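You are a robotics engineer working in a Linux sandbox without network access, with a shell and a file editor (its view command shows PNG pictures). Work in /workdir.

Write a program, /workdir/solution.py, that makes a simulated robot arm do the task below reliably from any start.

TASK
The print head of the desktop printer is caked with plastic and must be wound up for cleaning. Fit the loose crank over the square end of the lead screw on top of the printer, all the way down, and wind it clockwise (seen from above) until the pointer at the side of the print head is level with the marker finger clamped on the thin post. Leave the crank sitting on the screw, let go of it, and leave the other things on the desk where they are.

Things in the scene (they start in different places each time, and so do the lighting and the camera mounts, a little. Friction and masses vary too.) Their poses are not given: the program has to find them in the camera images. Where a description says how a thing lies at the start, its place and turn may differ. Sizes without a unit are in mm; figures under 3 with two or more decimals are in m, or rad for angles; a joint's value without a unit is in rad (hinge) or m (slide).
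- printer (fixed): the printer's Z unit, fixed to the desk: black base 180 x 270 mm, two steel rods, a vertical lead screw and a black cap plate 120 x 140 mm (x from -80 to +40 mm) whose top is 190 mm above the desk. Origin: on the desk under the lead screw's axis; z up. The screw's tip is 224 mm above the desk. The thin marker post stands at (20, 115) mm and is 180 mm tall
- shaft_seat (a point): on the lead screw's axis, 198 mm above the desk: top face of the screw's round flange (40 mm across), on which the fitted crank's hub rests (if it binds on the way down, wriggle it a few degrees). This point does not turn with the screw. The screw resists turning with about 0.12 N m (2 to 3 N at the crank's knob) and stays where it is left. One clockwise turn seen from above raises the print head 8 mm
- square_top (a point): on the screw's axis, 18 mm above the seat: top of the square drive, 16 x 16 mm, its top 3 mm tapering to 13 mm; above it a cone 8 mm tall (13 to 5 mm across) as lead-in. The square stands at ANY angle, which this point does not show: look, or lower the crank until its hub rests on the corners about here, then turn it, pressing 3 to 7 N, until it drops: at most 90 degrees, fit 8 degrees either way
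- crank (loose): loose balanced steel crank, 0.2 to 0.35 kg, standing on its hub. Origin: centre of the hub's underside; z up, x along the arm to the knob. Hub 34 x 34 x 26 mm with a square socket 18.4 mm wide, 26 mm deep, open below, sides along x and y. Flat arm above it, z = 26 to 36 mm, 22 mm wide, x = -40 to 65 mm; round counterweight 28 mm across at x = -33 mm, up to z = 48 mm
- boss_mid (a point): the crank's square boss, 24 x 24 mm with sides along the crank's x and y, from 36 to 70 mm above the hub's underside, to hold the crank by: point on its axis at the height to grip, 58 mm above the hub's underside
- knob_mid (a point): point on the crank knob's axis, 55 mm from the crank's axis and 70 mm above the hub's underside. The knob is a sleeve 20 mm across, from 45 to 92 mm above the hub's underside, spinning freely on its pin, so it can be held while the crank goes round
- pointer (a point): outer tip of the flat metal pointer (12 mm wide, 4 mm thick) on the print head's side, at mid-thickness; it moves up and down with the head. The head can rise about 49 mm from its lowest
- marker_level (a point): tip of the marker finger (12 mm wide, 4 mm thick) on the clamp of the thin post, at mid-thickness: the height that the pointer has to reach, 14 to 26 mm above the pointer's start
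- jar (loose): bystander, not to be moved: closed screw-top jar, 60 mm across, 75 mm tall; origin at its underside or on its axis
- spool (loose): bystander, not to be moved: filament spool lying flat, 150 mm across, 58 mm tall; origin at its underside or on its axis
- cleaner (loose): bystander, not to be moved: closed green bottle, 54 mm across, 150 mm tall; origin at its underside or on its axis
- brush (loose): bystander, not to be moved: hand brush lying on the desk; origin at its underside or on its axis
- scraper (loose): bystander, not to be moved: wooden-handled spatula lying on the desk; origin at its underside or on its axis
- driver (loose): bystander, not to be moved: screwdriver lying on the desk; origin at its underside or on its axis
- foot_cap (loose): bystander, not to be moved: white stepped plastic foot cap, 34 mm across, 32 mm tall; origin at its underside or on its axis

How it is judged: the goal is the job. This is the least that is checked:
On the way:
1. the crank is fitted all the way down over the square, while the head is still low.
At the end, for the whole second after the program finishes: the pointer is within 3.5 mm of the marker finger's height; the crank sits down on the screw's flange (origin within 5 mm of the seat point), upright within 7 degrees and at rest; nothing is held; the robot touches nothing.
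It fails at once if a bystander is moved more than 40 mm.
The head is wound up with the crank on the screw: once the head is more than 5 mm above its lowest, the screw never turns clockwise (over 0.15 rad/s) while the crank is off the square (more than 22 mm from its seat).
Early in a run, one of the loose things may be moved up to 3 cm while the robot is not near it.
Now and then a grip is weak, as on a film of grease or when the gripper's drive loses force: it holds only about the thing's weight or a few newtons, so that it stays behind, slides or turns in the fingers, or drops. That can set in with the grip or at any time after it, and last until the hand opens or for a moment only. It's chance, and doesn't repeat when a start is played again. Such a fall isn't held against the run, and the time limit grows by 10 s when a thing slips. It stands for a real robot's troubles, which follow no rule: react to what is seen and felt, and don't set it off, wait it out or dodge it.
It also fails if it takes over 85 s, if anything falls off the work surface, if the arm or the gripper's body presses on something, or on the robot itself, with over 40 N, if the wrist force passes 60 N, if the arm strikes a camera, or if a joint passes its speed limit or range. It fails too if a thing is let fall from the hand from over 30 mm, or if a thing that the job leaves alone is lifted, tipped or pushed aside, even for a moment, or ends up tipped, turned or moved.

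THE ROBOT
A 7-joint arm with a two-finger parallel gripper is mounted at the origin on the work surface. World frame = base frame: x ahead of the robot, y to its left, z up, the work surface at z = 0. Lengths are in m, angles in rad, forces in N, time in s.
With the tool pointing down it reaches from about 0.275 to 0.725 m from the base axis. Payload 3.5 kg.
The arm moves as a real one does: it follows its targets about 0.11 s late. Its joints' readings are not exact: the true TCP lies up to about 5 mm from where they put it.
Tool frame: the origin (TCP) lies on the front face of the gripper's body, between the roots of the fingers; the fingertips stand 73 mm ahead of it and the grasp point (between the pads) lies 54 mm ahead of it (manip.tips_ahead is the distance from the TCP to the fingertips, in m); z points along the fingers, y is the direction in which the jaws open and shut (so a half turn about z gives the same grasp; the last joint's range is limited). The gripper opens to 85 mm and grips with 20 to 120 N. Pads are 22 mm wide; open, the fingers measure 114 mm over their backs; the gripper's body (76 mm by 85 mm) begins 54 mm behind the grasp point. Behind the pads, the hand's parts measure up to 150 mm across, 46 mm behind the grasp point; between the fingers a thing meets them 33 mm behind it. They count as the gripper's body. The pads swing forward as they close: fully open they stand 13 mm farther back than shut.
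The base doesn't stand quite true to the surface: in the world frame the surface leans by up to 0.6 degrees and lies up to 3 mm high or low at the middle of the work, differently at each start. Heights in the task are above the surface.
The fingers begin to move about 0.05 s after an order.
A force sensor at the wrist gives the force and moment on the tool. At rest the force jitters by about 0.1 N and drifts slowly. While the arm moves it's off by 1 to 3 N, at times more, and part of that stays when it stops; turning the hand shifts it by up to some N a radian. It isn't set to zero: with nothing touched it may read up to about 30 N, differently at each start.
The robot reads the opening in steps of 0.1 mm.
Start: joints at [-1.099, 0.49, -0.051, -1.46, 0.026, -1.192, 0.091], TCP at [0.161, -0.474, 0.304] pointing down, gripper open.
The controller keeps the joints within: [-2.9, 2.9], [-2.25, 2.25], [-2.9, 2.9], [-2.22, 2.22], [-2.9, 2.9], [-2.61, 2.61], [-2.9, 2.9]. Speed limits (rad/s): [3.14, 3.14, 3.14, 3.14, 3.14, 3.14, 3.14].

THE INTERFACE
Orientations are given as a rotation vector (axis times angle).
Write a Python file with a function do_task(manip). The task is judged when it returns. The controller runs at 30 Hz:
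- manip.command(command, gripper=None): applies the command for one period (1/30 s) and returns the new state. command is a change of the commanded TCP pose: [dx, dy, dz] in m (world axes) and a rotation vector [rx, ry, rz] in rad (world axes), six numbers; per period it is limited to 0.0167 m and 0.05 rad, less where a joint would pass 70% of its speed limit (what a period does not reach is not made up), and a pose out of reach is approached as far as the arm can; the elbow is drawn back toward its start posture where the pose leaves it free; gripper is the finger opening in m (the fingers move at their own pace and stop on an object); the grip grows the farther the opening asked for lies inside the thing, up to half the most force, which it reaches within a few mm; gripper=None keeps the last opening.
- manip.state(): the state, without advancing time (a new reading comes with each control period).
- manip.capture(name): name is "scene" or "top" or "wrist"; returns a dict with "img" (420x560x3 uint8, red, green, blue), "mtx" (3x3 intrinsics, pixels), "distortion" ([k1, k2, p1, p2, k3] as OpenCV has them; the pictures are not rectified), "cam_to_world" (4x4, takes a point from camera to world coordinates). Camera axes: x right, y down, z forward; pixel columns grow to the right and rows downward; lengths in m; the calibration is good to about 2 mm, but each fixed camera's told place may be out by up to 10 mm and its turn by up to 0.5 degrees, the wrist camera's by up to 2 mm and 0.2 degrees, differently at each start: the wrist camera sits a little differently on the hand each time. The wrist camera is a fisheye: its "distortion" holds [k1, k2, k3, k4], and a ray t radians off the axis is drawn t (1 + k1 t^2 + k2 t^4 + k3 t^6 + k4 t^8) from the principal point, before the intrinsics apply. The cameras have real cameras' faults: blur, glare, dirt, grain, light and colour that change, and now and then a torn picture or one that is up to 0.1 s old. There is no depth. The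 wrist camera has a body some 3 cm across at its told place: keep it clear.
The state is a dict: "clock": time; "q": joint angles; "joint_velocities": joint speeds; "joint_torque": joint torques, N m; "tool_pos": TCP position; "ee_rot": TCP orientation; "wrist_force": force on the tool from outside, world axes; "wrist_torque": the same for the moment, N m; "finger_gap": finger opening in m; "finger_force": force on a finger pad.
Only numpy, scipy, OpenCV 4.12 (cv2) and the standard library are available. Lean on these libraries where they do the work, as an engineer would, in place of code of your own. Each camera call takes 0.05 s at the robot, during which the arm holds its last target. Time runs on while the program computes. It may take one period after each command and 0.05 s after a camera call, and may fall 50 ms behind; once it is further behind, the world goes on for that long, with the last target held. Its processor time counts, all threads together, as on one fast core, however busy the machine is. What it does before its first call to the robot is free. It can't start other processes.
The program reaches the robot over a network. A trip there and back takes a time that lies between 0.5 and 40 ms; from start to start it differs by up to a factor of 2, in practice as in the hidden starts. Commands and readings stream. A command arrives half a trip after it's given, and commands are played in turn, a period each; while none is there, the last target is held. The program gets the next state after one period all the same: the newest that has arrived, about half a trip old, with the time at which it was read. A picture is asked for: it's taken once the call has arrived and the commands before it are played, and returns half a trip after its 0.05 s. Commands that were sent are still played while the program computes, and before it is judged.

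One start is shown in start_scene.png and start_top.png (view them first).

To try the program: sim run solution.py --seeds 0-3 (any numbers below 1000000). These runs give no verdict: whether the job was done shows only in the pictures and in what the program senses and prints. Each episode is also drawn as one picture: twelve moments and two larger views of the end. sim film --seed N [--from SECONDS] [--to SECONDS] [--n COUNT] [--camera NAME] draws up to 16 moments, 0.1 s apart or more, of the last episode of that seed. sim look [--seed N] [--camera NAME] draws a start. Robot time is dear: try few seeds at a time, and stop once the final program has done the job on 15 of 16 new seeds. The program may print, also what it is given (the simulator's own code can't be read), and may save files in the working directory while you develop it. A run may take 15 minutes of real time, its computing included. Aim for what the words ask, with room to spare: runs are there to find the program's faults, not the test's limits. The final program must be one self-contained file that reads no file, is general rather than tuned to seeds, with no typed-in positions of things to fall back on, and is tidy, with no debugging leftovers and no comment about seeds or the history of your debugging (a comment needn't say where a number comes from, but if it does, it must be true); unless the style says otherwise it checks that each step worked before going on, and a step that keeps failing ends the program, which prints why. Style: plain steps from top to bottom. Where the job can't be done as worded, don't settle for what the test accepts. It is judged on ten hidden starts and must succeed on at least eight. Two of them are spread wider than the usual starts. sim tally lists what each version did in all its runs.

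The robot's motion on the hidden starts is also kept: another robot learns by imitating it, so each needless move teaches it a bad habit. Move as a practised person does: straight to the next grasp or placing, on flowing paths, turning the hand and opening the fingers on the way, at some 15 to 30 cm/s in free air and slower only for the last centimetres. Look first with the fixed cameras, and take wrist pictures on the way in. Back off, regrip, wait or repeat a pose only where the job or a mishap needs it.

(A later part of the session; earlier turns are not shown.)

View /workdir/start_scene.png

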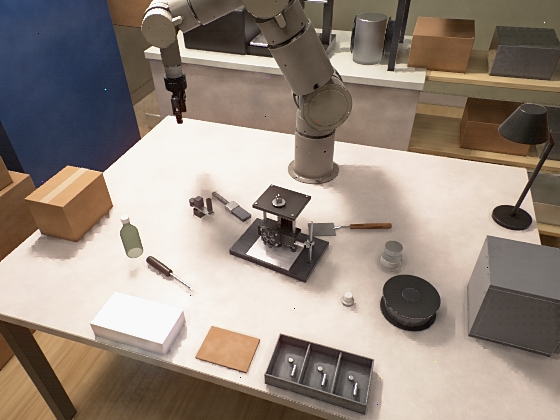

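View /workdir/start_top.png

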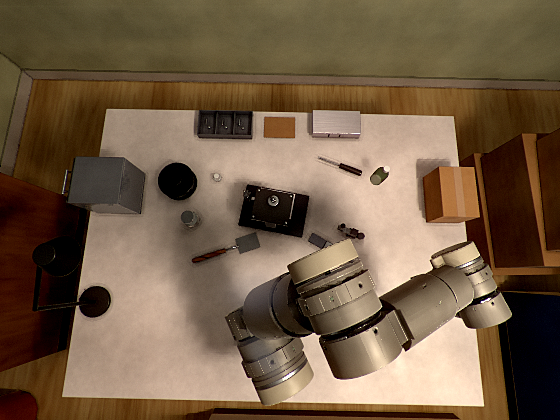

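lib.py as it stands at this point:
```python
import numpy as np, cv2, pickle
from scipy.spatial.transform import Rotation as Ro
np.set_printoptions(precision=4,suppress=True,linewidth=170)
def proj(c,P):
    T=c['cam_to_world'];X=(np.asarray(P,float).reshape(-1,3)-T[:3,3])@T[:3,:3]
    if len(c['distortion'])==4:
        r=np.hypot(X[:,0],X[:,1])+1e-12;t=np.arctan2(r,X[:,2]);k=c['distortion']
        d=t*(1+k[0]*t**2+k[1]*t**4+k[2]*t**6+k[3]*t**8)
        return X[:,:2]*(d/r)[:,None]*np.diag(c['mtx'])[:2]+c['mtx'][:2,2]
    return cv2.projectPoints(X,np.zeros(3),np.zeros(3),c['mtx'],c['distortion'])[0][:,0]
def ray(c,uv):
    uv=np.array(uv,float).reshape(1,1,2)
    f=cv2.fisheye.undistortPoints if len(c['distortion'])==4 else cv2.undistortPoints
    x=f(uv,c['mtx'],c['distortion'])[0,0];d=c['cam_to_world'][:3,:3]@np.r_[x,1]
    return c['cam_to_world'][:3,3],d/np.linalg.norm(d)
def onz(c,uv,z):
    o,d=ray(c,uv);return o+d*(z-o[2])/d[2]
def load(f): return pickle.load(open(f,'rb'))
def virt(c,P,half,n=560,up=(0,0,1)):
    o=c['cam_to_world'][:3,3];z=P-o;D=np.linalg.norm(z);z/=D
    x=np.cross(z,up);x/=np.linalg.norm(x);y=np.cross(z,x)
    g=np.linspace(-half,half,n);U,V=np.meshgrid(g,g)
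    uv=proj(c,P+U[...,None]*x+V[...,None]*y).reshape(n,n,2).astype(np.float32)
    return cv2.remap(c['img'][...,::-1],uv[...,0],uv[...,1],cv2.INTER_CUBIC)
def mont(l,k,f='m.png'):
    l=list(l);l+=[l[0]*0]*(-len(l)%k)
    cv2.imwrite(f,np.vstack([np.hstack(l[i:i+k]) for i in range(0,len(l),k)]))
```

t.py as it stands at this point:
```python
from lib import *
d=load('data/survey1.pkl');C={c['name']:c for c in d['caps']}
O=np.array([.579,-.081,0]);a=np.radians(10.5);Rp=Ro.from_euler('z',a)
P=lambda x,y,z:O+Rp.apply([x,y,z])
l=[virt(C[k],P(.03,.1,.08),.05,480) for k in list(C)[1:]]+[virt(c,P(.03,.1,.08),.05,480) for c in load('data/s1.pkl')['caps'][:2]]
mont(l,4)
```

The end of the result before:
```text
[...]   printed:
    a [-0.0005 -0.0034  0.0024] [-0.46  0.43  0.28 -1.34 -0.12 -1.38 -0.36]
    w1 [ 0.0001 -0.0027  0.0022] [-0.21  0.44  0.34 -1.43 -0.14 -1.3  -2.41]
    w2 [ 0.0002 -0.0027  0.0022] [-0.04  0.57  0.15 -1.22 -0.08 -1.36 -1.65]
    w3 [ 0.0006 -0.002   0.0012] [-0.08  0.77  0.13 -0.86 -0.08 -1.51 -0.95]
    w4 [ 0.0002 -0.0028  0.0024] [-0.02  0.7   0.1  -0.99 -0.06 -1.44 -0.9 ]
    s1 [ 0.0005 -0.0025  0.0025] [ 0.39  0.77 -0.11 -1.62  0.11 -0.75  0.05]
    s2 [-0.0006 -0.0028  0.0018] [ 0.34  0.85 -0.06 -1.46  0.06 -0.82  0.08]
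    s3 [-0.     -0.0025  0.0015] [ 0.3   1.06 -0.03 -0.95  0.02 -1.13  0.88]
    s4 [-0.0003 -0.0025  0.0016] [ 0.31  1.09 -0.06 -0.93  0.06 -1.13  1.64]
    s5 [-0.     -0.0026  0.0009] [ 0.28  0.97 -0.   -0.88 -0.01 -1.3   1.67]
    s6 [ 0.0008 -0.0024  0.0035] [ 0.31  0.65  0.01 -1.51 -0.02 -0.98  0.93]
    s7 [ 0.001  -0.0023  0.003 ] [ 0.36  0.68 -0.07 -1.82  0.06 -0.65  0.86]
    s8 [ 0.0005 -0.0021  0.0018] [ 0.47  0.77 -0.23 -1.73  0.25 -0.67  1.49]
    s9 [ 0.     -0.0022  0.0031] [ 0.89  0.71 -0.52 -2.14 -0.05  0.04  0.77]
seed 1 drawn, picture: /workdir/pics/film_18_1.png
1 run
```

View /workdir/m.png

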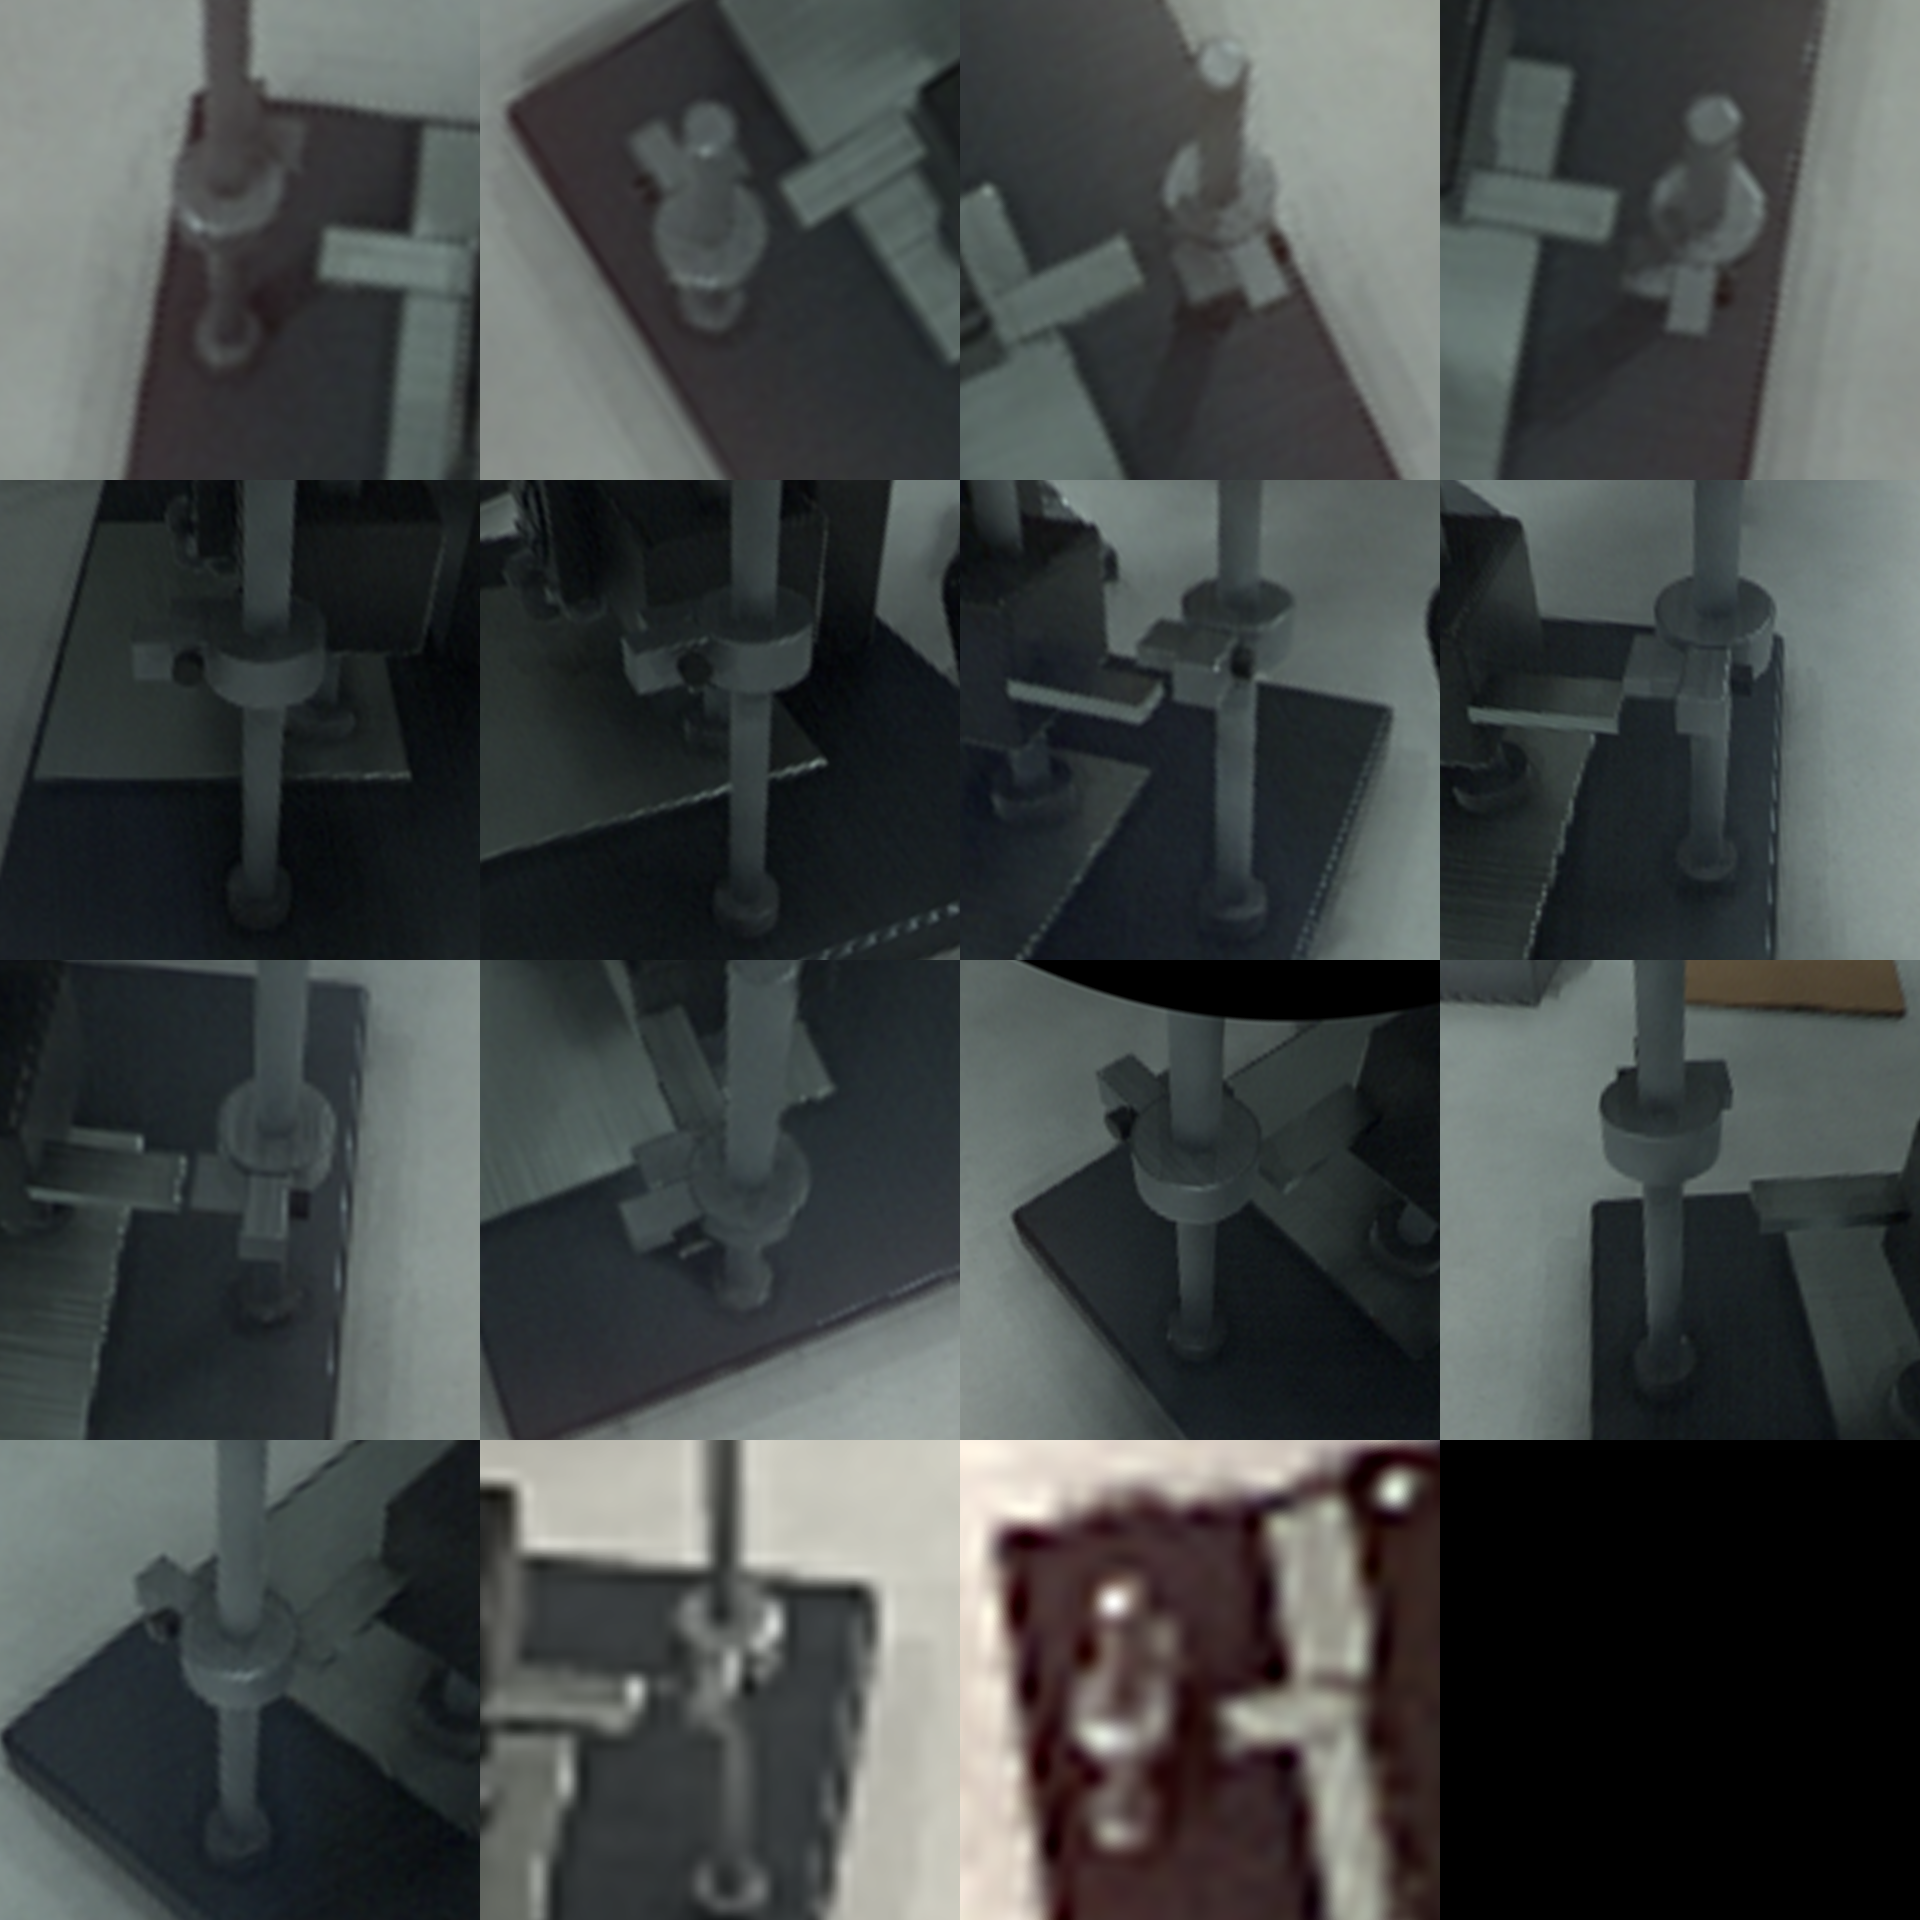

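```bash
cd /workdir; cat > t.py <<'E'
from lib import *
from scipy.optimize import least_squares
d=load('data/survey1.pkl');C={c['name']:c for c in d['caps']}
O=np.array([.579,-.081,0]);a=np.radians(10.5);Rp=Ro.from_euler('z',a)
P=lambda x,y,z:O+Rp.apply([x,y,z])
def rect(c,z,half=.16,n=800,cen=(0,0)):
    g=np.linspace(half,-half,n);Y,X=np.meshgrid(g+cen[1],g+cen[0])
    uv=proj(c,O+Rp.apply(np.c_[X.ravel(),Y.ravel(),0*X.ravel()+z])).reshape(n,n,2).astype(np.float32)
    im=cv2.remap(c['img'][...,::-1],uv[...,0],uv[...,1],cv2.INTER_CUBIC)
    im=(255*(im/255.)**.6).astype(np.uint8)
    for k in range(0,n,50): im[k,::3]=(0,0,255);im[::3,k]=(0,0,255)
    return im
mont([rect(C['a'],.19),rect(C['a'],.015),rect(C['w3'],.015),rect(C['w1'],.015)],2)
# kinematics
L=d['log']+load('data/survey0.pkl')['log']
q=np.array([l[0]['q'] for l in L])[::5];p=np.array([l[0]['tool_pos'] for l in L])[::5]
def fk(x,q,sg):
    R=Ro.identity(len(q));t=np.zeros((len(q),3))
    off=[[0,0,x[0]],[0,0,0],[0,0,0],[x[4],0,x[1]],[x[5],0,0],[0,0,x[2]],[x[6],0,0]]
    for i,ax in enumerate('zyzyzyz'):
        t=t+R.apply(off[i]);R=R*Ro.from_euler(ax,sg[i]*q[:,i])
    return t+R.apply([0,0,x[3]])
r=least_squares(lambda x:(fk(x,q,[1,1,1,-1,1,-1,1])-p).ravel(),[.3,.4,.4,.2,0,0,0]);print(r.x,np.abs(r.fun).max())
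E
python3 t.py
```

View /workdir/m.png

```text
[ 0.4796  0.4322  0.3397  0.39   -0.0156  0.0592 -0.0203] 0.06937920397333334
```

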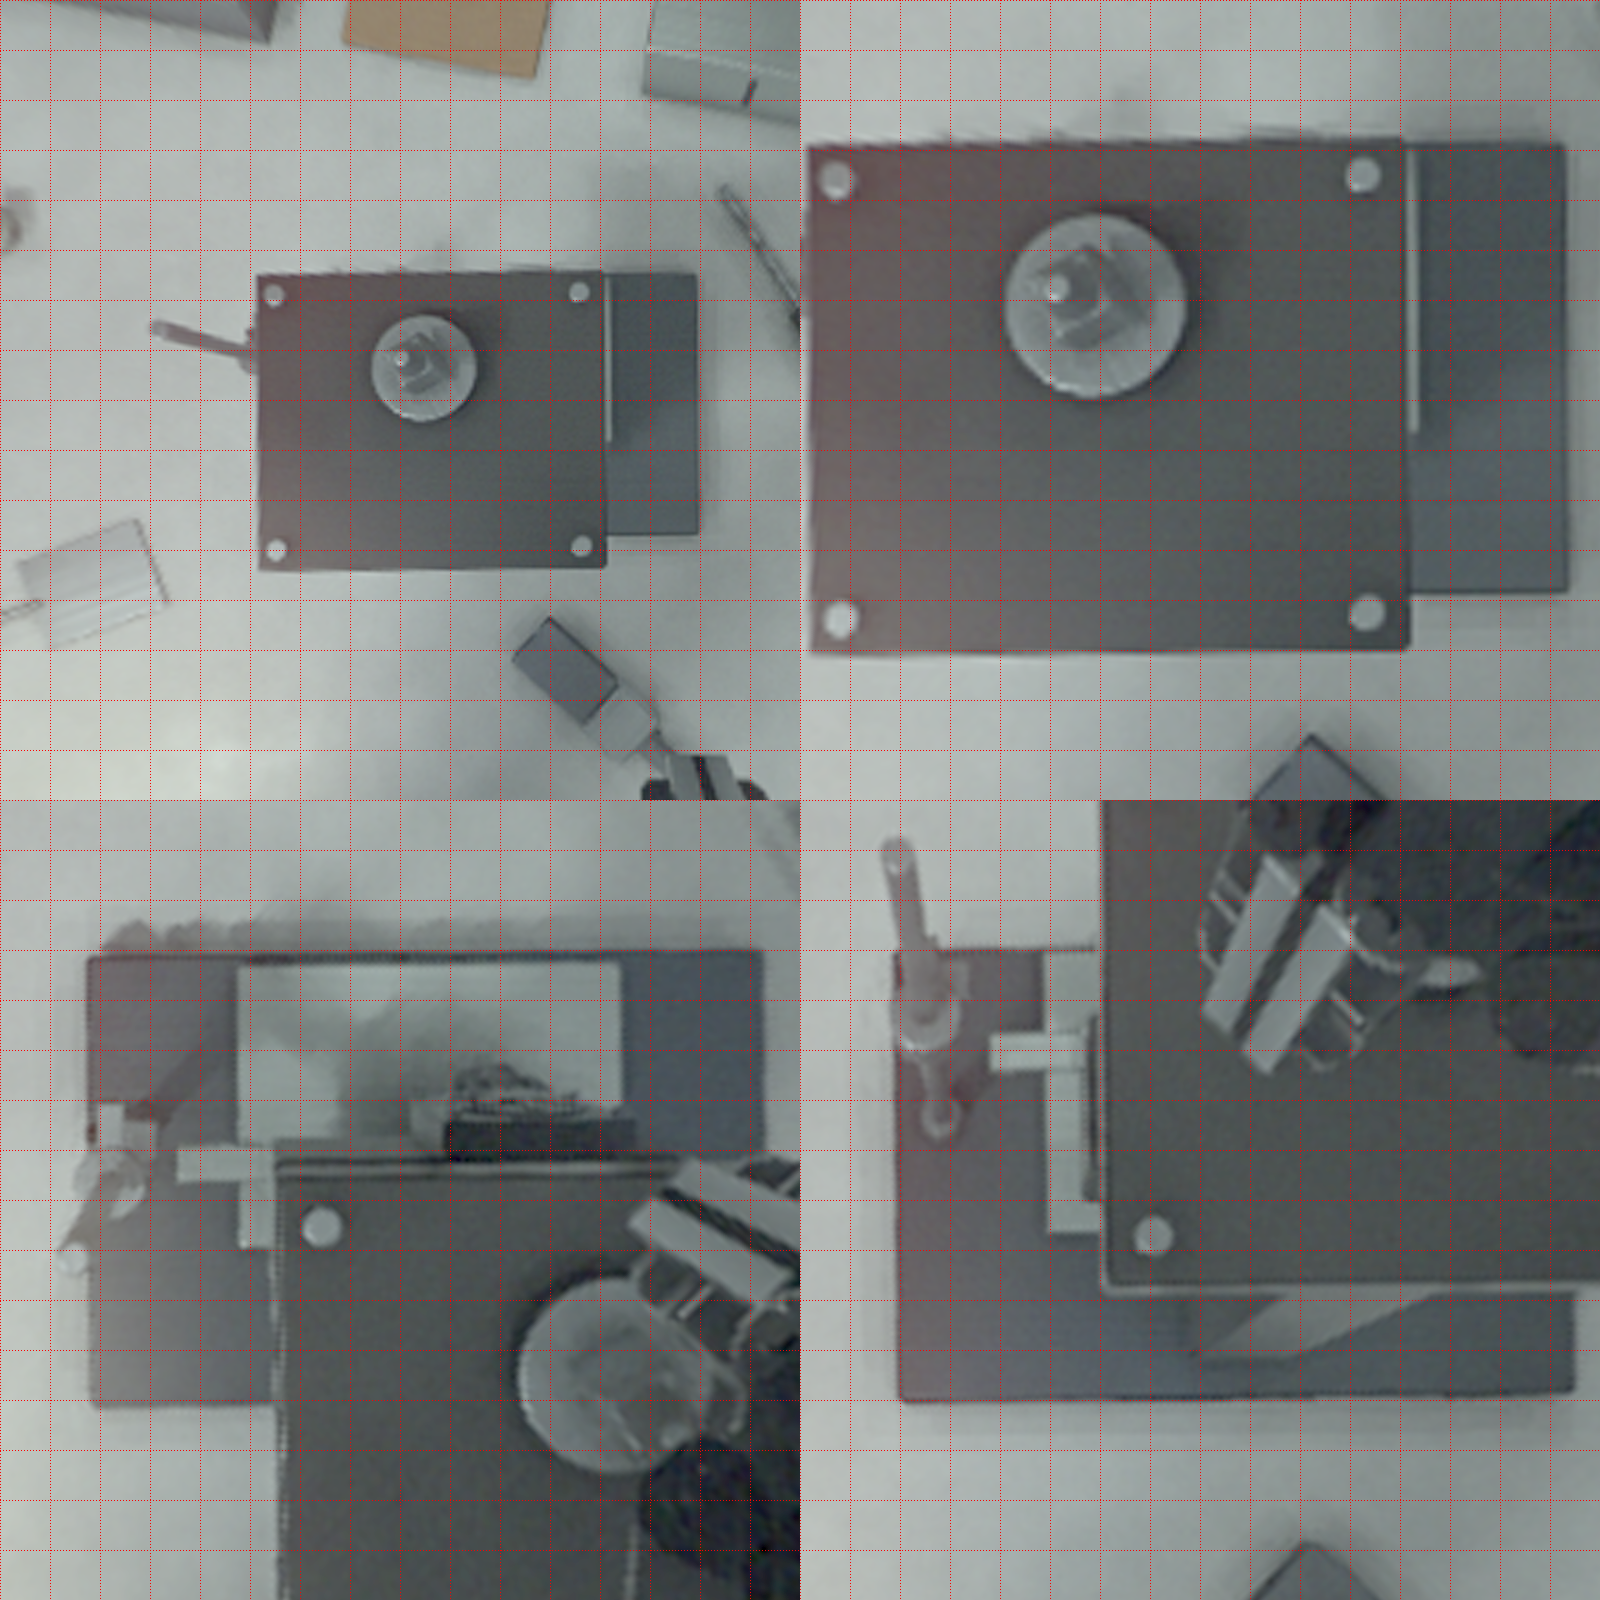

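```bash
cd /workdir; cat > geo.py <<'E'
# offline: bundle fit of printer dimensions on the survey pictures
from lib import *
from scipy.optimize import least_squares
from scipy.ndimage import map_coordinates
def box(x0,x1,y0,y1,z0,z1): return ('b',x0,x1,y0,y1,z0,z1)
def cyl(x,y,r,z0,z1): return ('c',x,y,r,z0,z1)
G=dict(bz=12,bx0=-90,bx1=90,by=135,capz=182,bedx0=-25,bedx1=87,bedy=76,bedz=15,pr=4,fr=7,fz=18,cr=11,ch=5,
 px=32,pw=6,py=99,ph=2,fx=32,fy=101,fdz=0,tx=47,tw=4,th=4,tdz=0,br=4,bxa=32,bxb=-72,bby=62,bh=192,hx0=-20,hx1=26,hy=65)
def model(g,zp,zm):
    g=type('o',(),g)
    return [box(g.bx0,g.bx1,-g.by,g.by,0,g.bz),box(-80,40,-70,70,g.capz,190),cyl(0,0,20,190,198),
     box(g.bedx0,g.bedx1,-g.bedy,g.bedy,g.bz,g.bedz),cyl(20,115,g.pr,g.bz,180),cyl(20,115,g.fr,g.bz,g.fz),
     cyl(20,115,g.cr,zm-g.ch,zm+g.ch),box(g.px-6,g.px+6,62,g.py,zp-2,zp+2),box(g.fx-6,g.fx+6,g.fy,115,zm+g.fdz-2,zm+g.fdz+2),
     box(25,g.tx,115-g.tw,115+g.tw,zm+g.tdz-g.th,zm+g.tdz+g.th)]+[cyl(x,y,g.br,190,g.bh) for x in(g.bxa,g.bxb) for y in(g.bby,-g.bby)]+[box(g.hx0,g.hx1,-g.hy,g.hy,zp-15,zp+25),box(-75,-45,-25,25,12,182)]
def edges(m,eye,counts=None):
    P=[];T=[];I=[];cn=[];k=0
    for i,s in enumerate(m[:-2]):
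        seg=[]
        if s[0]=='b':
            _,x0,x1,y0,y1,z0,z1=s;c=[(x0,y0),(x1,y0),(x1,y1),(x0,y1)]
            for j in range(4):
                seg+=[((*c[j],z),(*c[j-3],z)) for z in(z0,z1)]+[((*c[j],z0),(*c[j],z1))]
        else:
            _,x,y,r,z0,z1=s;a=np.arange(20)*np.pi/10
            for z in(z0,z1):
                P.append(np.c_[x+r*np.cos(a),y+r*np.sin(a),z+0*a]);T.append(np.c_[-np.sin(a),np.cos(a),0*a]);I+=[i]*20
            b=np.arctan2(eye[1]-y,eye[0]-x);h=np.arccos(min(1,r/np.hypot(eye[1]-y,eye[0]-x)))
            seg=[((x+r*np.cos(t),y+r*np.sin(t),z0),(x+r*np.cos(t),y+r*np.sin(t),z1)) for t in(b-h,b+h)]
        for A,B in seg:
            A,B=np.array(A,float),np.array(B,float);L=np.linalg.norm(B-A)
            n=counts[k] if counts else int(min(25,L/2));cn.append(n);k+=1
            u=(np.arange(n)+1)/(n+1);P.append(A+u[:,None]*(B-A));T.append(np.tile((B-A)/L,(n,1)));I+=[i]*n
    return np.vstack(P),np.vstack(T),np.array(I),cn
def visible(m,P,eye):
    v=np.ones(len(P),bool);d=eye-P;d/=np.linalg.norm(d,axis=1)[:,None]
    X=P[:,None]+d[:,None]*np.r_[np.arange(.3,10,.5),np.arange(10,300,2.)][None,:,None]
    for s in m:
        if s[0]=='b': ins=((X>np.array(s[1::2])+.01)&(X<np.array(s[2::2])-.01)).all(2)
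        else: ins=(np.hypot(X[...,0]-s[1],X[...,1]-s[2])<s[3]-.05)&(X[...,2]>s[4]+.01)&(X[...,2]<s[5]-.01)
        v&=~ins.any(1)
    return v
if __name__=='__main__':
  V=[]
  for k,(O,a) in enumerate([((.522,-.045,0),-20),((.592,-.09,0),11)]):
    for c in load(f'data/survey{k}.pkl')['caps']:
        if c['name'] in 'ijk':continue
        c['g']=cv2.GaussianBlur(c['img'].astype(np.float32).mean(2),(0,0),.6);V.append((k,c))
  fixed=['hx0','hx1','hy','pw','ph','bx0','bx1','by'];names=[n for n in G if n not in fixed]
  x=np.r_[[G[n] for n in names],62,85,62,80,  522,-45,0,0,0,-20, 592,-90,0,0,0,11, np.zeros(6*len(V))];ng=len(names);x0=x.copy()
  def unpack(x,j):
    k,c=V[j];g=dict(G);g.update(zip(names,x));p=x[ng+4+6*k:][:6];e=x[ng+16+6*j:][:6]
    R=Ro.from_rotvec(np.radians(e[3:]))*Ro.from_euler('xyz',p[3:],degrees=True);t=p[:3]+e[:3]
    return model(g,*x[ng+2*k:][:2]),R,t,R.inv().apply(c['cam_to_world'][:3,3]*1e3-t)
  for it,rng in enumerate([10,8,6,4,3,3,2,2,1.5,1.5,1.5]):
    obs=[];ims=[]
    for j,(k,c) in enumerate(V):
        m,R,t,eye=unpack(x,j);P,T,I,cn=edges(m,eye);v=visible(m,P,eye)
        uv=proj(c,(R.apply(P)+t)/1e3);tt=proj(c,(R.apply(P+T*.1)+t)/1e3)-uv;n=tt[:,::-1]*[1,-1]/np.linalg.norm(tt,axis=1)[:,None]
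        v&=(uv>8).all(1)&(uv<[550,410]).all(1)&~((uv[:,1]>240)&(uv[:,0]>180)&(uv[:,0]<470))
        if it<3: v&=I<3
        s=np.arange(-rng-.5,rng+.6,.25);X=uv[:,None]+s[None,:,None]*n[:,None]
        pr=map_coordinates(c['g'],[X[...,1],X[...,0]],order=3);gr=np.abs(pr[:,4:]-pr[:,:-4]);s=s[2:-2]
        b=gr.argmax(1);v&=(b>0)&(b<len(s)-1)&(gr.max(1)>4)
        obs.append((cn,v,uv+s[b][:,None]*n,n))
        if it==10:
            cen=(R.apply([30,100,80])+t)/1e3;u0=proj(c,cen)[0];w=max(22,45*187/np.linalg.norm(eye-[30,100,80]));sc=200/w
            im=cv2.warpAffine(c['img'][...,::-1],np.array([[sc,0,200-sc*u0[0]],[0,sc,200-sc*u0[1]]]),(400,400),flags=cv2.INTER_CUBIC)
            im=(255*(im/255.)**.6).astype(np.uint8)
            for q in ((uv-u0)*sc+200)[visible(m,P,eye)]: cv2.circle(im,(int(round(q[0])),int(round(q[1]))),1,(0,0,255),-1)
            ims.append(im)
    def one(x,j):
        cn,v,o,n=obs[j];m,R,t,eye=unpack(x,j);P=edges(m,eye,cn)[0][v]
        return ((proj(V[j][1],(R.apply(P)+t)/1e3)-o[v])*n[v]).sum(1)
    H=np.zeros((len(x),)*2);gv=np.zeros(len(x));rs=[]
    for j,(k,c) in enumerate(V):
        r=one(x,j);idx=list(range(ng+16))+list(range(ng+16+6*j,ng+22+6*j))
        J=np.array([(one(x+1e-3*np.eye(len(x))[i],j)-r)/1e-3 for i in idx]).T
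        w=1/(1+(r/(rng/3))**2);H[np.ix_(idx,idx)]+=J.T@(J*w[:,None]);gv[idx]+=J.T@(w*r);rs+=list(r)
    pw=np.r_[np.full(ng+4,1e3 if it<3 else .05),np.full(12,1e-3),np.tile([1,1,1,10,10,10],len(V))*(100 if it<2 else 1)]
    x=x-np.linalg.solve(H+np.diag(pw),gv+pw*(x-x0));print(it,np.median(np.abs(rs)))
  print({n:round(float(v),2) for n,v in zip(names,x)});print(x[ng:ng+16]);print(x[ng+16:].reshape(-1,6).round(2))
  mont(ims,5)
E
time python3 geo.py
```

View /workdir/m.png

```text
0 2.4999999999999925
1 1.5000000000000155
2 1.2500000000000053
3 1.2500000000000049
4 0.7500000000000078
5 0.749999999999996
6 0.5000000000000033
7 0.49999999999999895
8 0.499999999999982
9 0.49999999999997174
10 0.2500000000000248
{'bz': 19.03, 'capz': 179.54, 'bedx0': -25.35, 'bedx1': 86.13, 'bedy': 74.34, 'bedz': 22.07, 'pr': 4.0, 'fr': 8.01, 'fz': 25.46, 'cr': 10.75, 'ch': 4.7, 'px': 29.96, 'py': 99.58, 'fx': 29.47, 'fy': 102.89, 'fdz': 2.41, 'tx': 46.77, 'tw': 4.07, 'th': 5.34, 'tdz': -3.15, 'br': 4.07, 'bxa': 34.05, 'bxb': -73.35, 'bby': 64.37, 'bh': 191.05}
[ 64.4764  85.7481  60.2329  77.5603 507.5553 -37.0426   1.2323   0.7528   2.6841 -22.9593 588.3228 -90.0801  -1.1276   0.3191   0.1744  11.119 ]
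[[-0.05 -0.06  0.79 -0.77 -1.09  0.53]
 [ 0.62  1.11  0.87  0.25  0.14 -0.26]
 [ 0.28  0.31  0.37  0.07  0.39  0.2 ]
 [-1.4  -0.13 -0.25  0.22 -0.01  0.09]
 [-1.38 -1.34  0.12 -0.06  0.27  0.09]
 [ 0.08 -1.4  -2.75  0.58 -0.08 -0.05]
 [-0.74  1.52  0.11 -0.52 -0.11 -0.02]
 [ 2.58 -0.    0.75  0.23  0.5  -0.57]
 [ 2.77 -0.61  0.43 -0.25  0.25  0.04]
 [ 2.96 -1.39  0.46 -0.16 -0.07 -0.12]
 [ 1.59 -1.15 -0.28  0.08  0.02 -0.2 ]
 [ 0.36  0.58  0.86 -0.18  0.26  0.07]
 [ 0.32  0.2   0.24 -0.19  0.1   0.05]
 [-1.07 -1.38 -0.45  0.41 -0.03 -0.04]
 [-1.51 -0.78  0.05  0.27 -0.13  0.08]
 [-2.26  1.3  -0.22  0.07 -0.16  0.19]
 [-1.86  1.49  0.16 -0.36 -0.19  0.08]
 [-1.6   1.78 -0.54 -0.02  0.15  0.16]
 [-0.49  0.37  0.03  0.01 -0.03 -0.02]
 [ 0.23 -0.57  0.16 -0.02 -0.09 -0.11]
 [ 0.8  -0.51  1.04 -0.08  0.02 -0.09]
 [-0.24  0.67 -1.93  0.41 -0.11 -0.08]]

real	0m36.952s
user	1m3.442s
sys	0m0.626s
```

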